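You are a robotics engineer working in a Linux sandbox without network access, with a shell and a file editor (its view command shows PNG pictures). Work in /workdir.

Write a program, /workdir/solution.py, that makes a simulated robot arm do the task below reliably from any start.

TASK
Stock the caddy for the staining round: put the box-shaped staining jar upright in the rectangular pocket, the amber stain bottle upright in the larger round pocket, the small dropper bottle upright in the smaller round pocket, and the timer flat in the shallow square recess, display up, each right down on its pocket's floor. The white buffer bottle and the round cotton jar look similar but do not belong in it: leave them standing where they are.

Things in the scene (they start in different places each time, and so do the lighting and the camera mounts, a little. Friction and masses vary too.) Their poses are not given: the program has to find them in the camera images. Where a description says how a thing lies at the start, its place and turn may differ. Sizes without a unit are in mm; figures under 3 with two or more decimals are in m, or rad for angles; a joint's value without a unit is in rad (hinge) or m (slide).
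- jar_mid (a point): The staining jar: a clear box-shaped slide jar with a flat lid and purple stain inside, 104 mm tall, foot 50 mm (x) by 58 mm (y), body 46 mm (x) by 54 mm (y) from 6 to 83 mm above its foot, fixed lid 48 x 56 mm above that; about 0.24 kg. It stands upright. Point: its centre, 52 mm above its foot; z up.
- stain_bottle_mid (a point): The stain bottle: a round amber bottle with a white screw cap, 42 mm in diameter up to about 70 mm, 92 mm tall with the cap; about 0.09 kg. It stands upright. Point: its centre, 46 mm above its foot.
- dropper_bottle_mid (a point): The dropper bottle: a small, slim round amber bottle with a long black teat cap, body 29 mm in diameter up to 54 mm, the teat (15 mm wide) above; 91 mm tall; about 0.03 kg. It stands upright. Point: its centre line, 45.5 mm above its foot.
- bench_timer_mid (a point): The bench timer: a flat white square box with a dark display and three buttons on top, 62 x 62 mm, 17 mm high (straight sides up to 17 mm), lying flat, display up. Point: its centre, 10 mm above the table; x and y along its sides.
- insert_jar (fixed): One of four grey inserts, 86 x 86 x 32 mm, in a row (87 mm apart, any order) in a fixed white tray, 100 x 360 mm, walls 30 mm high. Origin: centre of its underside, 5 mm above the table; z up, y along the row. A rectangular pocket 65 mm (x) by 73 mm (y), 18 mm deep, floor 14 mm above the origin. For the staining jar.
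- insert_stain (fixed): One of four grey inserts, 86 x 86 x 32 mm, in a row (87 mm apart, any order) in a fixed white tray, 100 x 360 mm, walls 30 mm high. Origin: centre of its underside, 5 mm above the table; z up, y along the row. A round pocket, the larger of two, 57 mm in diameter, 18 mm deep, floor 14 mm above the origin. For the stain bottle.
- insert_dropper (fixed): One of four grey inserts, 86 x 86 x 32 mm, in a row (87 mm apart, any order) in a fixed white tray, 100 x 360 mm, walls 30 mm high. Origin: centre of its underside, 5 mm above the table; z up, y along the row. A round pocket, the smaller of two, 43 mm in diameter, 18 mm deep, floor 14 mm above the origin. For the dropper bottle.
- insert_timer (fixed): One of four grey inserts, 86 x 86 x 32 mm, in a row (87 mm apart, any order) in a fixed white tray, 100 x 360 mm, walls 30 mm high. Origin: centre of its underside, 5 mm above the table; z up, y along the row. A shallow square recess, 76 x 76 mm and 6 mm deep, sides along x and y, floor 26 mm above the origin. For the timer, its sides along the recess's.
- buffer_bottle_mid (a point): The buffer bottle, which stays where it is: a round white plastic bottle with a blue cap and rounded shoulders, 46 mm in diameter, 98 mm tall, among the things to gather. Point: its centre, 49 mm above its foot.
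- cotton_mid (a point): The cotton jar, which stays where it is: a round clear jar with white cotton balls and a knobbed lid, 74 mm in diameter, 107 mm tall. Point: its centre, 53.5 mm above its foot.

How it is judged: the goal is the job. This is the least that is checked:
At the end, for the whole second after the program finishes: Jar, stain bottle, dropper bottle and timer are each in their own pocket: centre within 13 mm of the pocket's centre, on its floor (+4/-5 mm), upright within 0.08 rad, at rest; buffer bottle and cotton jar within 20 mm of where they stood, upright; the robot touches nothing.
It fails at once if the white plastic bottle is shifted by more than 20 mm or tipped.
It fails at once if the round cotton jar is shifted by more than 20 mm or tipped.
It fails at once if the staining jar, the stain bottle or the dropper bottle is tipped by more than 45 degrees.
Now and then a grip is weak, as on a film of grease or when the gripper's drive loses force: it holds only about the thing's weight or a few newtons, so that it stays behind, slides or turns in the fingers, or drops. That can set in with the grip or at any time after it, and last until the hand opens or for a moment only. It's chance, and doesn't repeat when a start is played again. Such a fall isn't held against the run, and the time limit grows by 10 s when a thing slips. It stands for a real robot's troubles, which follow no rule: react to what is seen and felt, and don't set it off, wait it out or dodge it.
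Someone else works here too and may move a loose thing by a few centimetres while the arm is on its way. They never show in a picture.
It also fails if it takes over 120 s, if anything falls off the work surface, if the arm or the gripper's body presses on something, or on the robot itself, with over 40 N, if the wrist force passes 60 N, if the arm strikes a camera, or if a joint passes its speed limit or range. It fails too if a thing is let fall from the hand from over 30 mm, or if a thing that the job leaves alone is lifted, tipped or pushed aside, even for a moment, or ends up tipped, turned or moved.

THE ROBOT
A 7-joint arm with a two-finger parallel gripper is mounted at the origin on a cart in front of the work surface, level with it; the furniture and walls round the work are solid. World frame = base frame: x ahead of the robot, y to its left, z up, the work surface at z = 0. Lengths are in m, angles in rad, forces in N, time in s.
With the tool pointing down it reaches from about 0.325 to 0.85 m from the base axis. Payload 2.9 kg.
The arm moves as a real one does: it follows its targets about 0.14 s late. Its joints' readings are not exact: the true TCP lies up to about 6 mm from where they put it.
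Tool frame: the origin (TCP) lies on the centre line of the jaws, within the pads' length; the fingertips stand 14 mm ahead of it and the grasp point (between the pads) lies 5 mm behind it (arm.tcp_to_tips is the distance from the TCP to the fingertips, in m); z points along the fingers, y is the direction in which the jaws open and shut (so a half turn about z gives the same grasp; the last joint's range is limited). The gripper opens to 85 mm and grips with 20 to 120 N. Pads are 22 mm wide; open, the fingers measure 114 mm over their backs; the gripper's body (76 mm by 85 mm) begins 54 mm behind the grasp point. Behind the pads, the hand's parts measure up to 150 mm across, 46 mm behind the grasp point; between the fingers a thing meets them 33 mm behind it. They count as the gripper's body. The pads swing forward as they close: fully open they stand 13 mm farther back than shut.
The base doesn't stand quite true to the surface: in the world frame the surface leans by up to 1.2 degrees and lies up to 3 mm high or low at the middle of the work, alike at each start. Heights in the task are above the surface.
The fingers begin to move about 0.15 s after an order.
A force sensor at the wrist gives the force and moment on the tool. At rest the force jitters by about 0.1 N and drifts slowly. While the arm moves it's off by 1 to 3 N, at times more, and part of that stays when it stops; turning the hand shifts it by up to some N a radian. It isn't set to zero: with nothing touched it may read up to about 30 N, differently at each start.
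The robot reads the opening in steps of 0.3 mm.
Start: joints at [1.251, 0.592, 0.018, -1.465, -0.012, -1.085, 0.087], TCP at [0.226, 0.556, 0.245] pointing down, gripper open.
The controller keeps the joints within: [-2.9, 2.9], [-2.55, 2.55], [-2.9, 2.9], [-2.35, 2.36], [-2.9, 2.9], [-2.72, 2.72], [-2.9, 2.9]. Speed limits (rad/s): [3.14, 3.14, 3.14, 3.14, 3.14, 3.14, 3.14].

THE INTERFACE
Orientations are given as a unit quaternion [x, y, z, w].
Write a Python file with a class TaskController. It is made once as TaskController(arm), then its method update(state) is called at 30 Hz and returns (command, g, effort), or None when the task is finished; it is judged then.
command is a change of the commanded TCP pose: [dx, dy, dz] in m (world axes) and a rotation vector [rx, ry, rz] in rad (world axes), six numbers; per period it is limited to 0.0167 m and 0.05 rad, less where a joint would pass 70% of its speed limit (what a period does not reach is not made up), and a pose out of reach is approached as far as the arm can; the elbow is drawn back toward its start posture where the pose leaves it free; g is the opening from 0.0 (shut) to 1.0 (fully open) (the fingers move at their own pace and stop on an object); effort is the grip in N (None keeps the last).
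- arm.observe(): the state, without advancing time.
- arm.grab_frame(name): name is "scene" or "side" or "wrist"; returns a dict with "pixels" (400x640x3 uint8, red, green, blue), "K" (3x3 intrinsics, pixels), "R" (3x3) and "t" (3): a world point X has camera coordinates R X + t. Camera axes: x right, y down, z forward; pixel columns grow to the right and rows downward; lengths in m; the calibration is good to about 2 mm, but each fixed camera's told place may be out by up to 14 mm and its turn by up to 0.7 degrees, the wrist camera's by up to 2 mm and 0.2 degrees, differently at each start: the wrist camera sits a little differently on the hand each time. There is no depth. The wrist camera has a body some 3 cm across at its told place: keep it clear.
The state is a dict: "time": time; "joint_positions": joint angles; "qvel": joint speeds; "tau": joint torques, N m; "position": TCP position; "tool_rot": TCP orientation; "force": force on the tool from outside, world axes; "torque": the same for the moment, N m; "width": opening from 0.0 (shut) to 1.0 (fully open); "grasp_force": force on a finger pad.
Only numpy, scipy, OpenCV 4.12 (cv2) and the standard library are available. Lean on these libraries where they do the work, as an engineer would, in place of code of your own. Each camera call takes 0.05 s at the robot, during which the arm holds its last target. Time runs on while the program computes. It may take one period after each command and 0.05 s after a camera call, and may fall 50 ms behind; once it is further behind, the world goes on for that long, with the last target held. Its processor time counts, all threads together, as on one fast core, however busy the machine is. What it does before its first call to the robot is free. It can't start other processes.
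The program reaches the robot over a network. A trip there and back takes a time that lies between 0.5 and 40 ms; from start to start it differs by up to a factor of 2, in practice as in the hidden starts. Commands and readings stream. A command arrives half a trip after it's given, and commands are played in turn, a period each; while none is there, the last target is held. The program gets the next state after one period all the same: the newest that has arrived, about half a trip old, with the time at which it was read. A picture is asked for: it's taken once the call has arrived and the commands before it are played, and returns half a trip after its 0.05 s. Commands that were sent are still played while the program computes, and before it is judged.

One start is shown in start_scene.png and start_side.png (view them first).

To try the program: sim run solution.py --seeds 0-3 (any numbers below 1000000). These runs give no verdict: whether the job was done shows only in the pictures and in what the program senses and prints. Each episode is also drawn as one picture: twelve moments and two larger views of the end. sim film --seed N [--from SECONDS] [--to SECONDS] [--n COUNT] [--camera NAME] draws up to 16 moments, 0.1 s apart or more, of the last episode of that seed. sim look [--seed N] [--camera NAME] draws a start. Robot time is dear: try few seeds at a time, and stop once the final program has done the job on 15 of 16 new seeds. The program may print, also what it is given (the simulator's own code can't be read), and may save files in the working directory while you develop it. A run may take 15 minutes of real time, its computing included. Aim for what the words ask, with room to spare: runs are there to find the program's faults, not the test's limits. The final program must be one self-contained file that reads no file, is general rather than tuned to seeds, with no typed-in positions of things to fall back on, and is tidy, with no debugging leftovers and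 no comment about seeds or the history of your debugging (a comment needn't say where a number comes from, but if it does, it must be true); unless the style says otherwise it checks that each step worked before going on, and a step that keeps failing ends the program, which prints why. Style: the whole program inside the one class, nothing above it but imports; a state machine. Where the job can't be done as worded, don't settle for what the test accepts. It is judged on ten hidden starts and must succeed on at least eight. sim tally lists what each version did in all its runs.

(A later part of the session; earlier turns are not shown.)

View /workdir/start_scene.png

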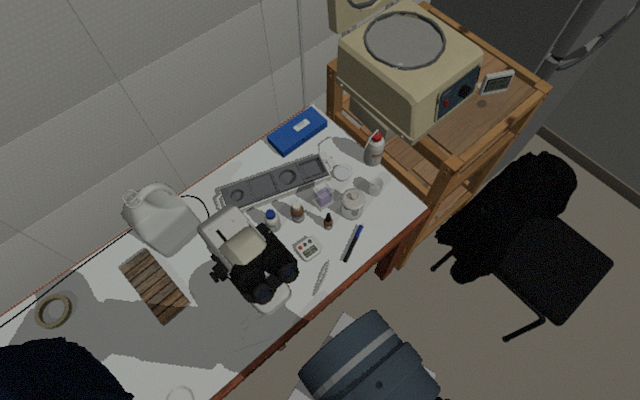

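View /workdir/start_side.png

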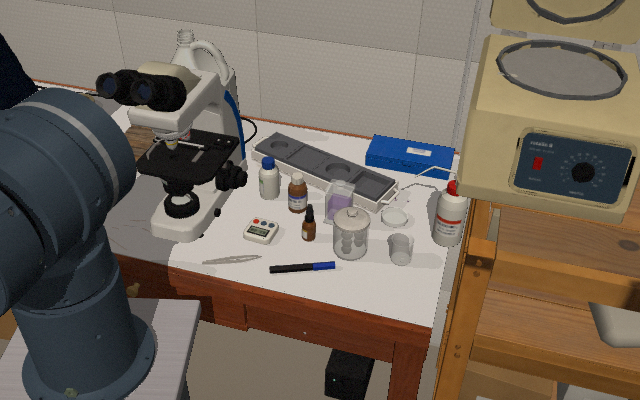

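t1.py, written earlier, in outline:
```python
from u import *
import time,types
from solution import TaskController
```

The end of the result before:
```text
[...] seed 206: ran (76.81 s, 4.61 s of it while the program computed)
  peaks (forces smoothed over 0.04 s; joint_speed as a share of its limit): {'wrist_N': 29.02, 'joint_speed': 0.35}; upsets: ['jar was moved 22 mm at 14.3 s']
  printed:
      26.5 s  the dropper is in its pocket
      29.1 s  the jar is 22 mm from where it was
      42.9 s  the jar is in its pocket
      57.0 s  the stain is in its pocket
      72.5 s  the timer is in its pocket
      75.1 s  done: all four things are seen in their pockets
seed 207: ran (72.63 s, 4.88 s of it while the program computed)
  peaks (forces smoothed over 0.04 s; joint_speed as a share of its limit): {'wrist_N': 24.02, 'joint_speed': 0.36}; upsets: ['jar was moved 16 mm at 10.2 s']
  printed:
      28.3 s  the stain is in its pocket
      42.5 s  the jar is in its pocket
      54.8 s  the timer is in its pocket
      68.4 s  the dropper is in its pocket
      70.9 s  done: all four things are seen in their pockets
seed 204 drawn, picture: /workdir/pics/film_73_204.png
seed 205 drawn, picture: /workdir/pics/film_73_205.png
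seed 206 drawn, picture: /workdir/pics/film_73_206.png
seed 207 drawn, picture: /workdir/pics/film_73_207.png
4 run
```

```bash
cd /workdir && sim run solution.py --seeds 208-211 | grep -v drawn
```

```text
seed 208: ran (80.94 s, 5.38 s of it while the program computed)
  peaks (forces smoothed over 0.04 s; joint_speed as a share of its limit): {'wrist_N': 22.95, 'joint_speed': 0.43}
  printed:
      18.0 s  the grip on the jar gave way while lifting
      34.4 s  the stain is in its pocket
      48.5 s  the dropper is in its pocket
      64.5 s  the jar is in its pocket
      76.8 s  the timer is in its pocket
      79.2 s  done: all four things are seen in their pockets
seed 209: ran (74.29 s, 4.99 s of it while the program computed)
  peaks (forces smoothed over 0.04 s; joint_speed as a share of its limit): {'wrist_N': 27.46, 'joint_speed': 0.29}
  printed:
      26.1 s  the jar is in its pocket
      41.0 s  the stain is in its pocket
      56.7 s  the timer is in its pocket
      71.2 s  the dropper is in its pocket
      72.6 s  done: all four things are seen in their pockets
seed 210: ran (76.74 s, 5.73 s of it while the program computed)
  peaks (forces smoothed over 0.04 s; joint_speed as a share of its limit): {'wrist_N': 28.15, 'joint_speed': 0.38}; upsets: ['jar was moved 23 mm at 14.6 s']
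  printed:
      15.6 s  the jar is 21 mm from where it was
      26.6 s  the stain is in its pocket
      42.6 s  the jar is in its pocket
      56.8 s  the dropper is in its pocket
      72.4 s  the timer is in its pocket
      75.0 s  done: all four things are seen in their pockets
seed 211: ran (74.38 s, 4.64 s of it while the program computed)
  peaks (forces smoothed over 0.04 s; joint_speed as a share of its limit): {'wrist_N': 23.64, 'joint_speed': 0.53}; upsets: ['jar was moved 22 mm at 14.7 s']
  printed:
      15.5 s  the jar is 22 mm from where it was
      28.8 s  the dropper is in its pocket
      43.3 s  the stain is in its pocket
      57.6 s  the jar is in its pocket
      70.1 s  the timer is in its pocket
      72.7 s  done: all four things are seen in their pockets
4 run
```

```bash
cd /workdir && sim run solution.py --seeds 212-215 | grep -v drawn; cat > mont.py <<'E'
import cv2,glob,numpy as np,sys,os
ims=[]
for s in range(int(sys.argv[1]),int(sys.argv[2])+1):
    im=cv2.imread(max(glob.glob(f'pics/film_*_{s}.png'),key=os.path.getmtime))
    a=np.hstack([im[715:915,60:540],im[790:1010,790:1090][10:210]]); ims.append(cv2.putText(a.copy(),str(s),(5,190),0,.7,(0,0,255),2))
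cv2.imwrite('a.png',np.vstack([np.hstack(ims[i:i+2]) for i in range(0,len(ims),2)]))
E
python3 mont.py 200 215
```

View /workdir/a.png

```text
seed 212: ran (78.85 s, 5.14 s of it while the program computed)
  peaks (forces smoothed over 0.04 s; joint_speed as a share of its limit): {'wrist_N': 23.3, 'joint_speed': 0.37}
  printed:
      27.0 s  the dropper is in its pocket
      32.7 s  the grip on the stain gave way while lifting
      45.6 s  the stain is in its pocket
      61.3 s  the jar is in its pocket
      74.7 s  the timer is in its pocket
      77.1 s  done: all four things are seen in their pockets
seed 213: ran (71.08 s, 3.91 s of it while the program computed)
  peaks (forces smoothed over 0.04 s; joint_speed as a share of its limit): {'wrist_N': 20.32, 'joint_speed': 0.31}
  printed:
      27.2 s  the dropper is in its pocket
      41.7 s  the stain is in its pocket
      53.9 s  the timer is in its pocket
      68.1 s  the jar is in its pocket
      69.3 s  done: all four things are seen in their pockets
seed 214: ran (75.25 s, 4.88 s of it while the program computed)
  peaks (forces smoothed over 0.04 s; joint_speed as a share of its limit): {'wrist_N': 15.78, 'joint_speed': 0.37}; upsets: ['jar was moved 24 mm at 10.2 s']
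  printed:
      27.4 s  the dropper is in its pocket
      43.9 s  the jar is in its pocket
      59.3 s  the timer is in its pocket
      72.1 s  the stain is in its pocket
      73.5 s  done: all four things are seen in their pockets
seed 215: ran (42.82 s, 3.38 s of it while the program computed)
  peaks (forces smoothed over 0.04 s; joint_speed as a share of its limit): {'wrist_N': 20.92, 'joint_speed': 0.29}; upsets: ['jar was moved 25 mm at 14.0 s']
  printed:
      26.1 s  the stain is in its pocket
      39.1 s  the dropper is in its pocket
      41.3 s  the jar is 24 mm from where it was
      41.3 s  the dropper is 20 mm from where it was
      41.3 s  giving up: there is no room for the hand at the jar or its pocket
4 run
```

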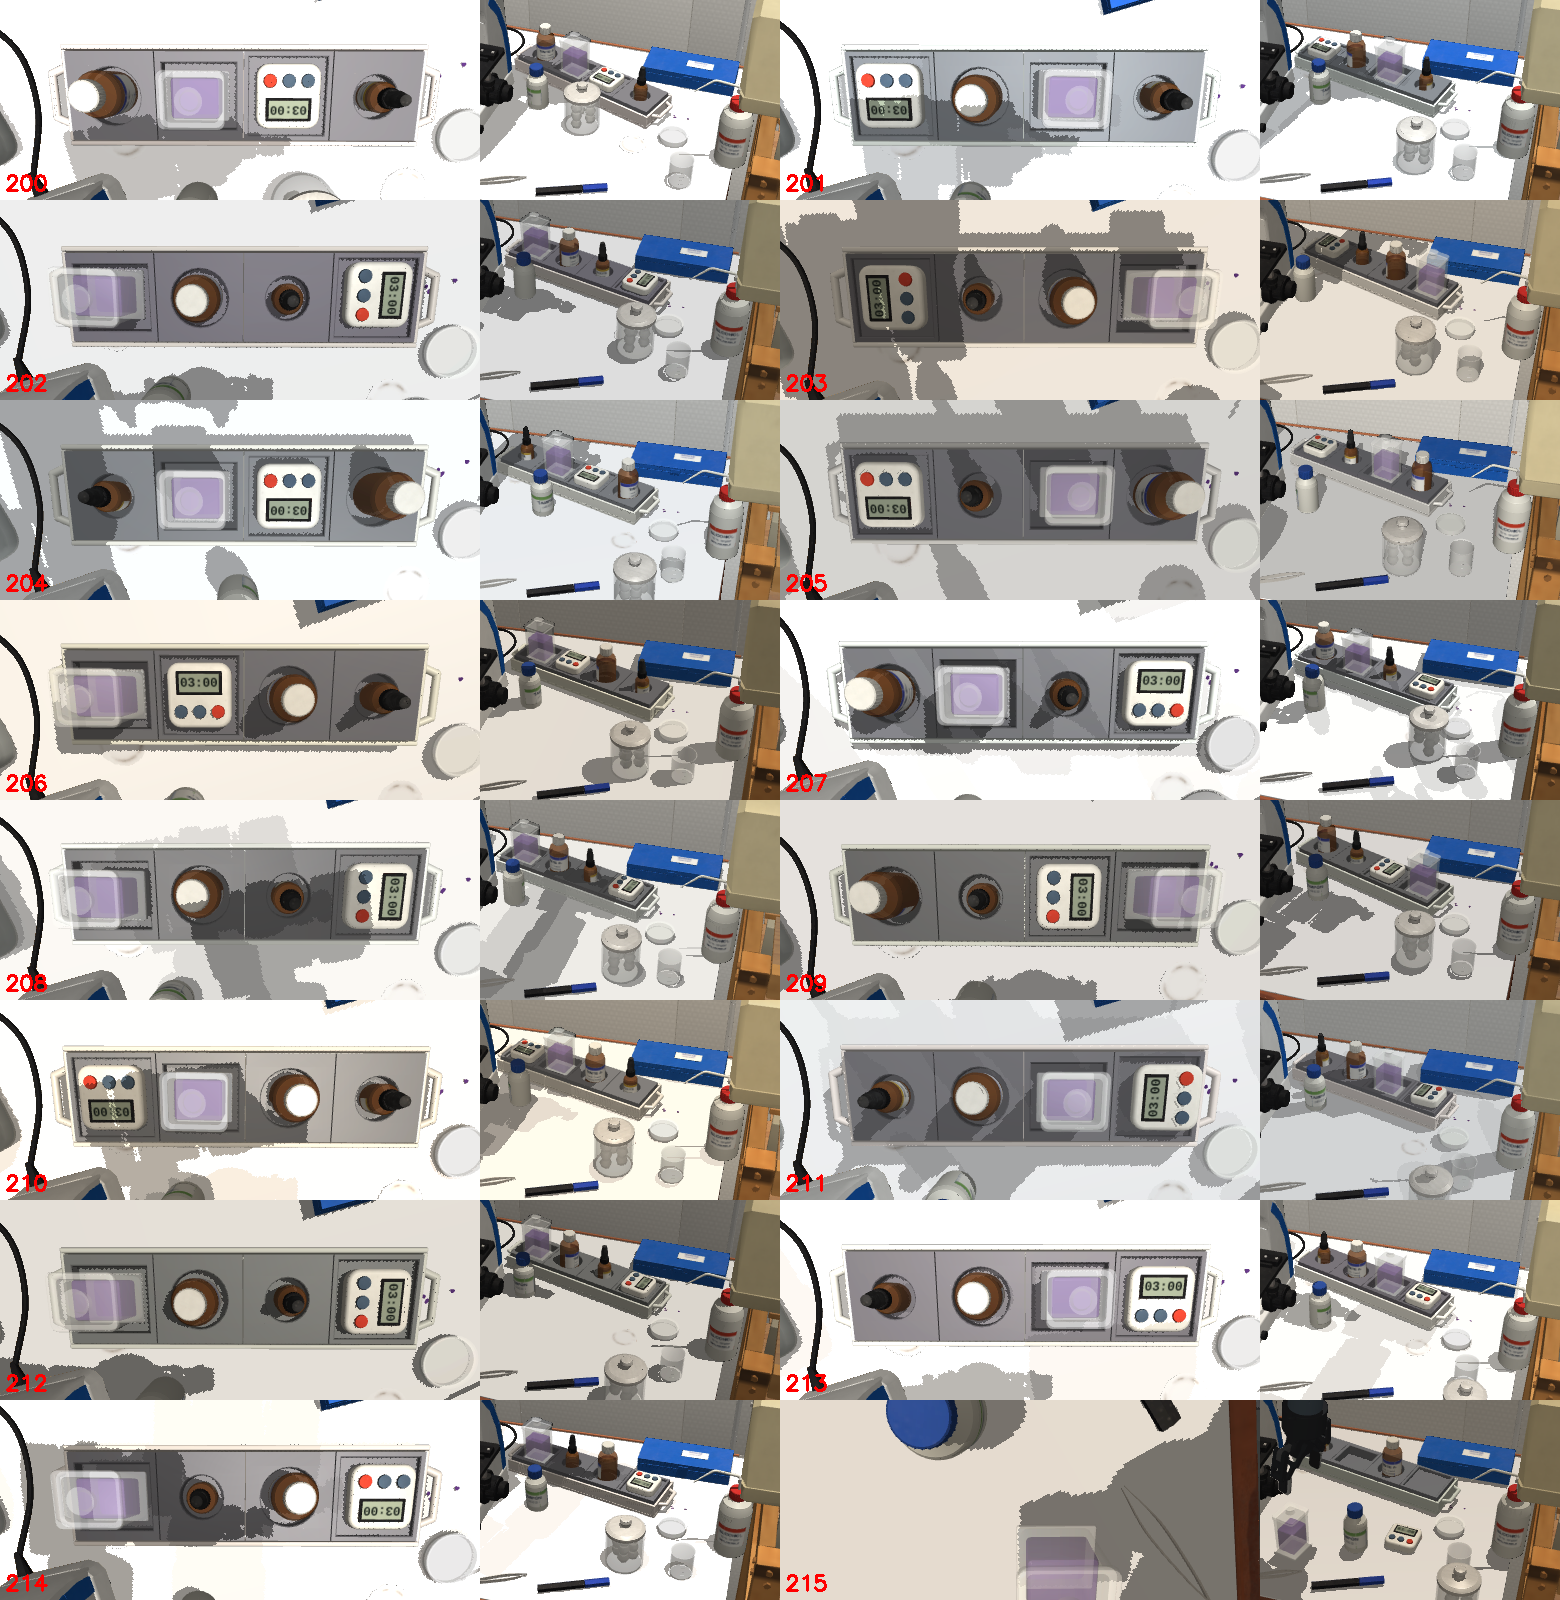

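```bash
cd /workdir && python3 - <<'E'
import cv2,glob,os,numpy as np
R=[]
for s in (211,208,213):
    im=cv2.imread(max(glob.glob(f'pics/film_*_{s}.png'),key=os.path.getmtime))
    R.append(np.vstack([cv2.resize(im[750:880,380:520],(560,520),interpolation=cv2.INTER_CUBIC),cv2.resize(im[855:920,920:1000],(560,455),interpolation=cv2.INTER_CUBIC)]))
cv2.imwrite('a.png',np.hstack(R))
E
sim film --seed 211 --from 66 --to 70.2 --n 12 --camera wrist; ls pics/film_*_215.png
```

View /workdir/a.png

```text
picture: /workdir/pics/part_6_211.png
pics/film_81_215.png
```

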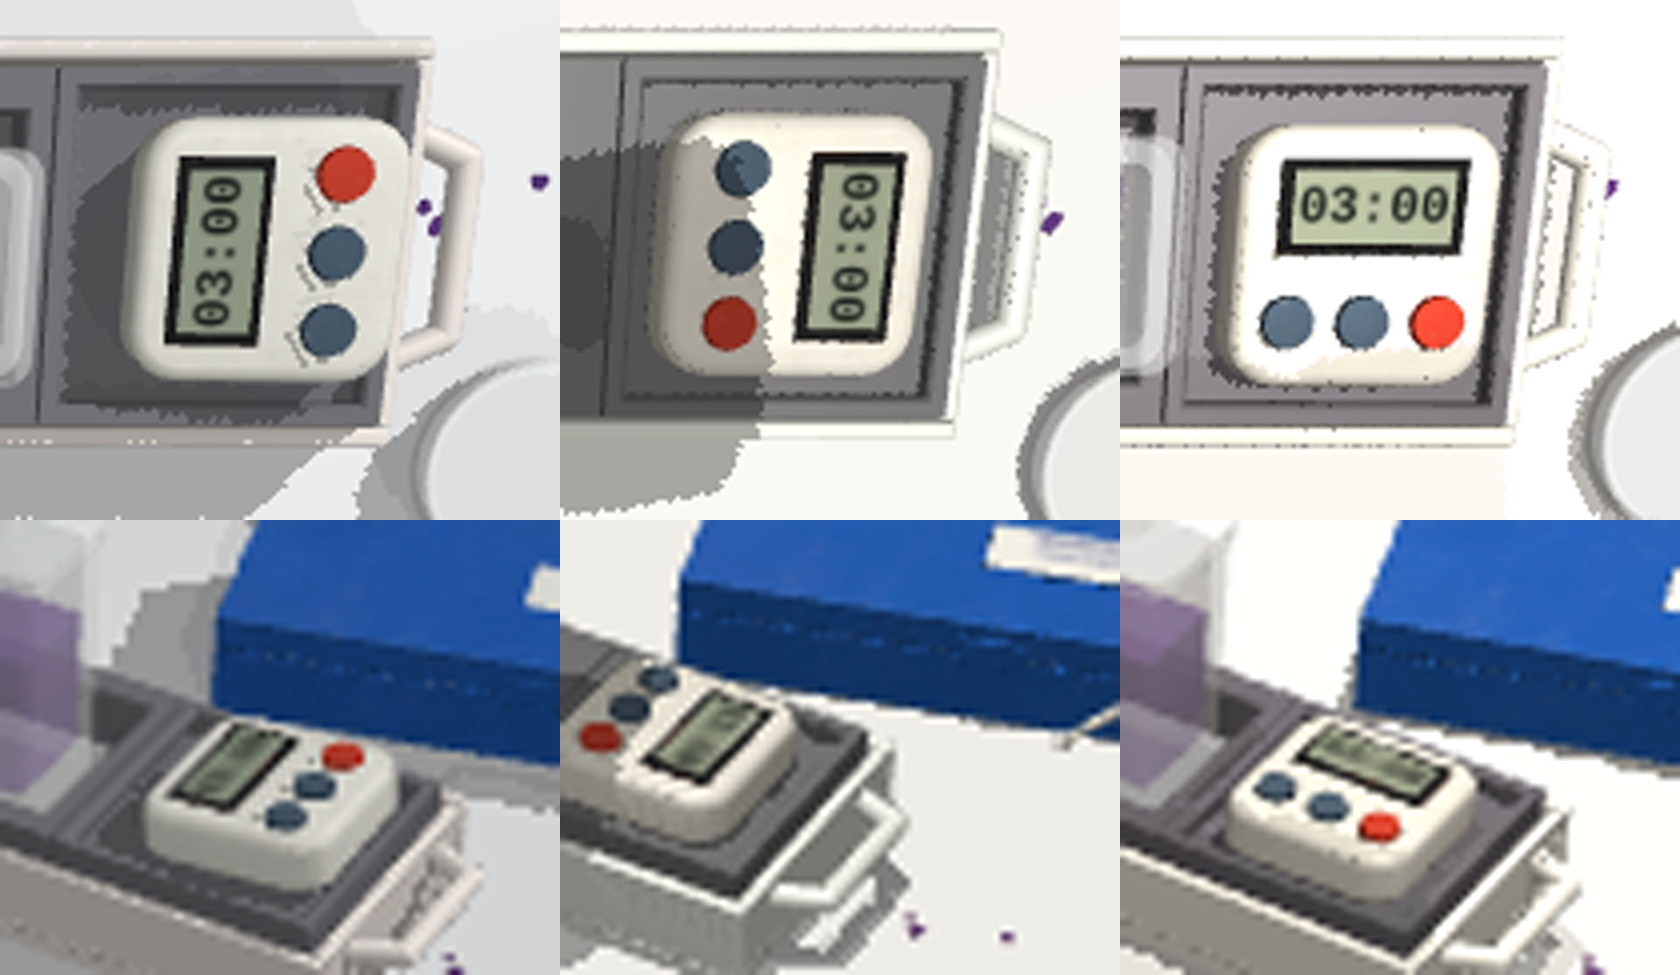

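View /workdir/pics/part_6_211.png

View /workdir/pics/film_81_215.png

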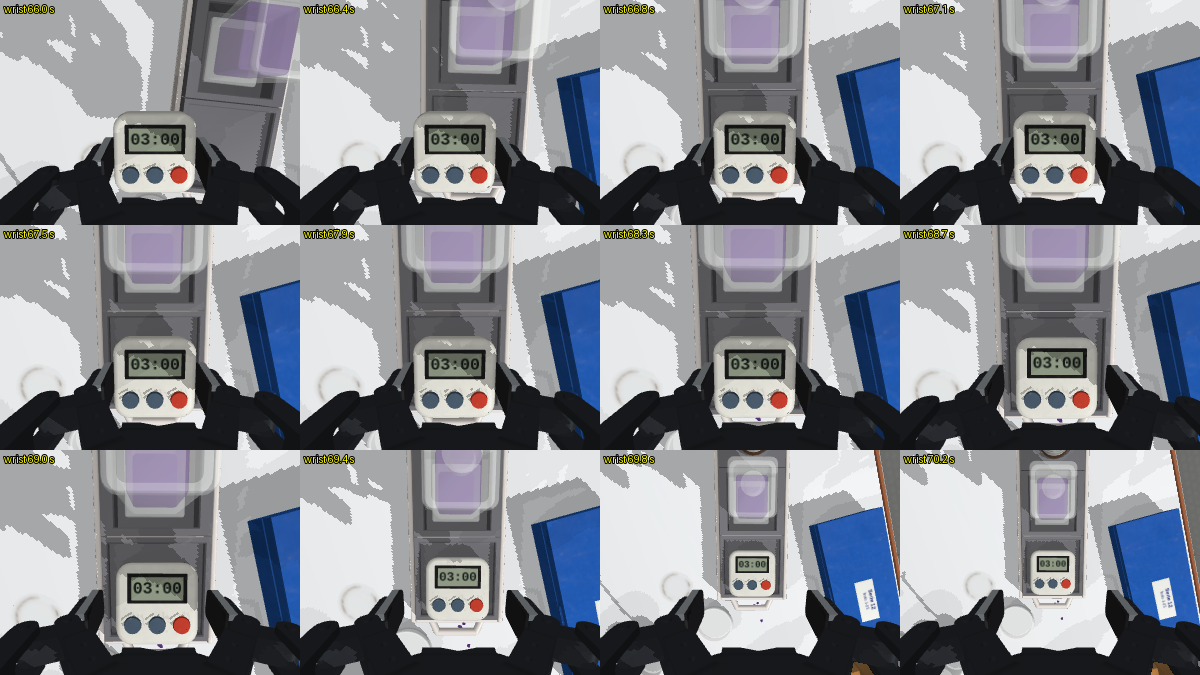

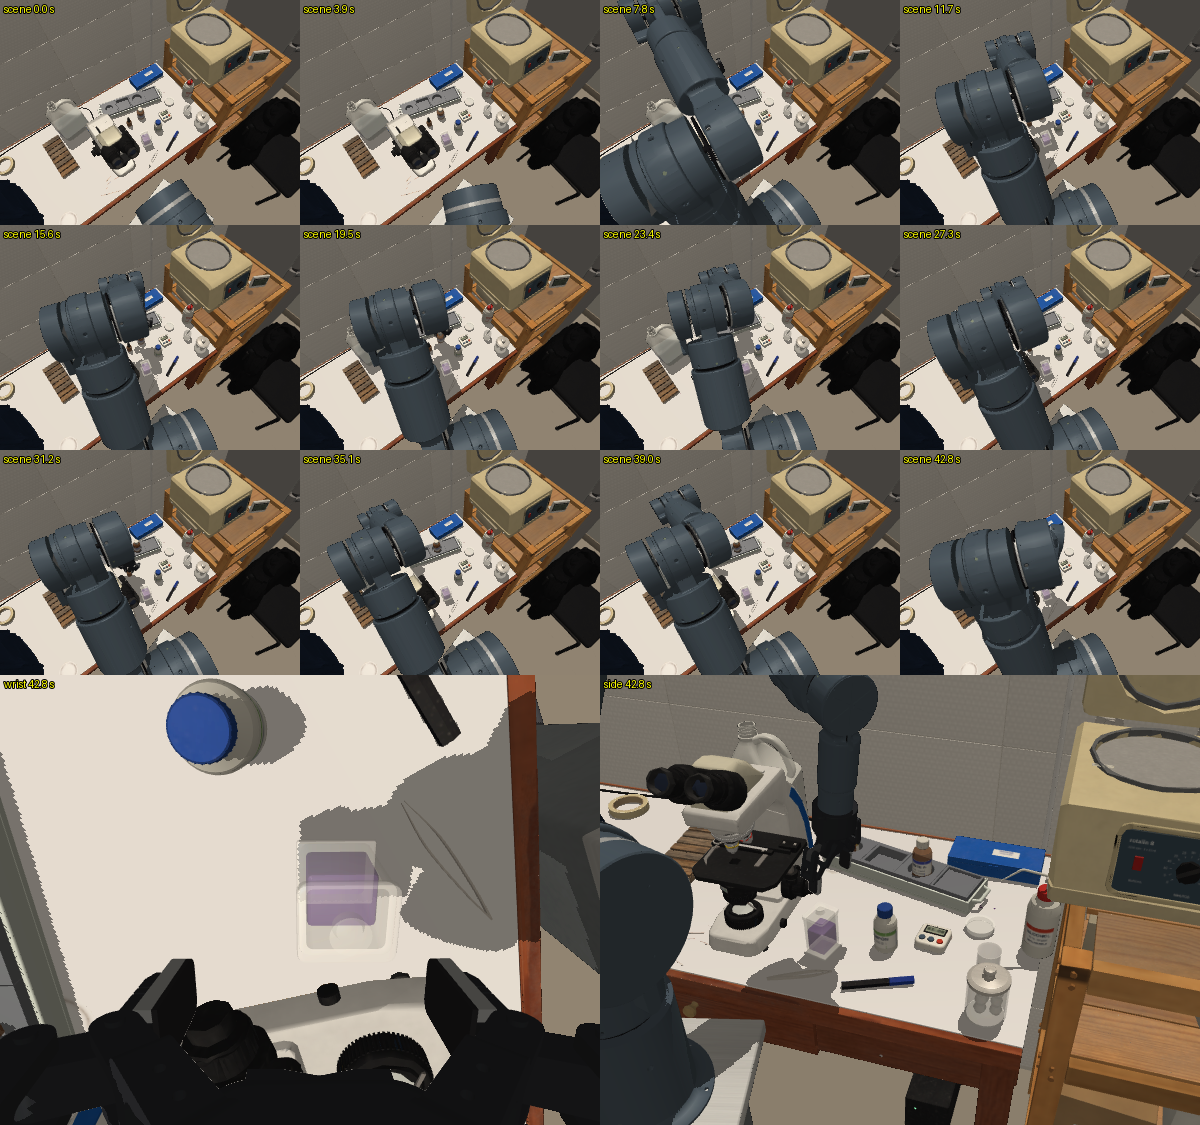

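```bash
cd /workdir && cat > t24.py <<'E'
from t1 import *
C.microscope=np.array([.445,-.212,0,-.255]); C.tray=np.array([.563,-.38,0,-.55])
C.rows=dict(zip(('timer','stain','jar','dropper'),(np.arange(4)-1.5)*.087))
for y in (-.045,-.05,-.055,-.06):
  for d in ((0,0),(0,-.02),(.02,0),(-.02,0)):
    T={'jar':C.compose(C.microscope,np.array([-.1,y,0,np.pi/2-.21])),'buffer':C.compose(C.microscope,np.array([-.05,-.16,0,0])),'stain':C.pocket('stain'),'dropper':C.compose(C.pocket('dropper'),np.r_[d,0,0])}
    print(round(C.plan_move('jar',T,np.r_[C.tray,0])[0]*1000),end=' ')
  print('jar y',y)
E
python3 t24.py; cmp solution.py v1.py && echo unchanged; sim tally | tail -25
```

```text
-3 -3 -3 -3 jar y -0.045
4 -3 4 4 jar y -0.05
7 1 7 7 jar y -0.055
7 1 7 7 jar y -0.06
unchanged
versions 1-3: 6 runs
version 4, dev.py: 1 runs, on seeds 0; peak wrist force 61 N, highest fall 0 mm, largest shift of a thing to be left alone 0 mm
version 5, dev.py: 2 runs, on seeds 0-1; peak wrist force 15 N, highest fall 2 mm, largest shift of a thing to be left alone 0 mm
version 6, dev.py: 4 runs, on seeds 0-1,6,11; peak wrist force 42 N, highest fall 0 mm, largest shift of a thing to be left alone 0 mm
version 7, dev.py: 4 runs, on seeds 0,2-3,6; peak wrist force 37 N, highest fall 6 mm, largest shift of a thing to be left alone 0 mm
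version 8, dev.py: 4 runs, on seeds 0,20-22; peak wrist force 25 N, highest fall 0 mm, largest shift of a thing to be left alone 0 mm
version 9, dev.py: 4 runs, on seeds 21,23-25; peak wrist force 26 N, highest fall 0 mm, largest shift of a thing to be left alone 0 mm
version 10, probe_fx.py: 24 runs, on seeds 100-123; peak wrist force 1 N, highest fall 0 mm, largest shift of a thing to be left alone 0 mm
version 11, dev_s.py: 12 runs, on seeds 24,100-110; peak wrist force 2 N, highest fall 0 mm, largest shift of a thing to be left alone 0 mm
version 12, dev_d.py: 2 runs, on seeds 102,108; peak wrist force 64 N, highest fall 11 mm, largest shift of a thing to be left alone 0 mm
version 13, dev_d.py: 1 runs, on seeds 108; peak wrist force 16 N, highest fall 36 mm, largest shift of a thing to be left alone 0 mm
version 14, dev_m.py: 1 runs, on seeds 24; peak wrist force 30 N, highest fall 0 mm, largest shift of a thing to be left alone 0 mm
version 15, solution.py as it stands: 16 runs, on seeds 200-215; peak wrist force 34 N, highest fall 0 mm, largest shift of a thing to be left alone 0 mm
```

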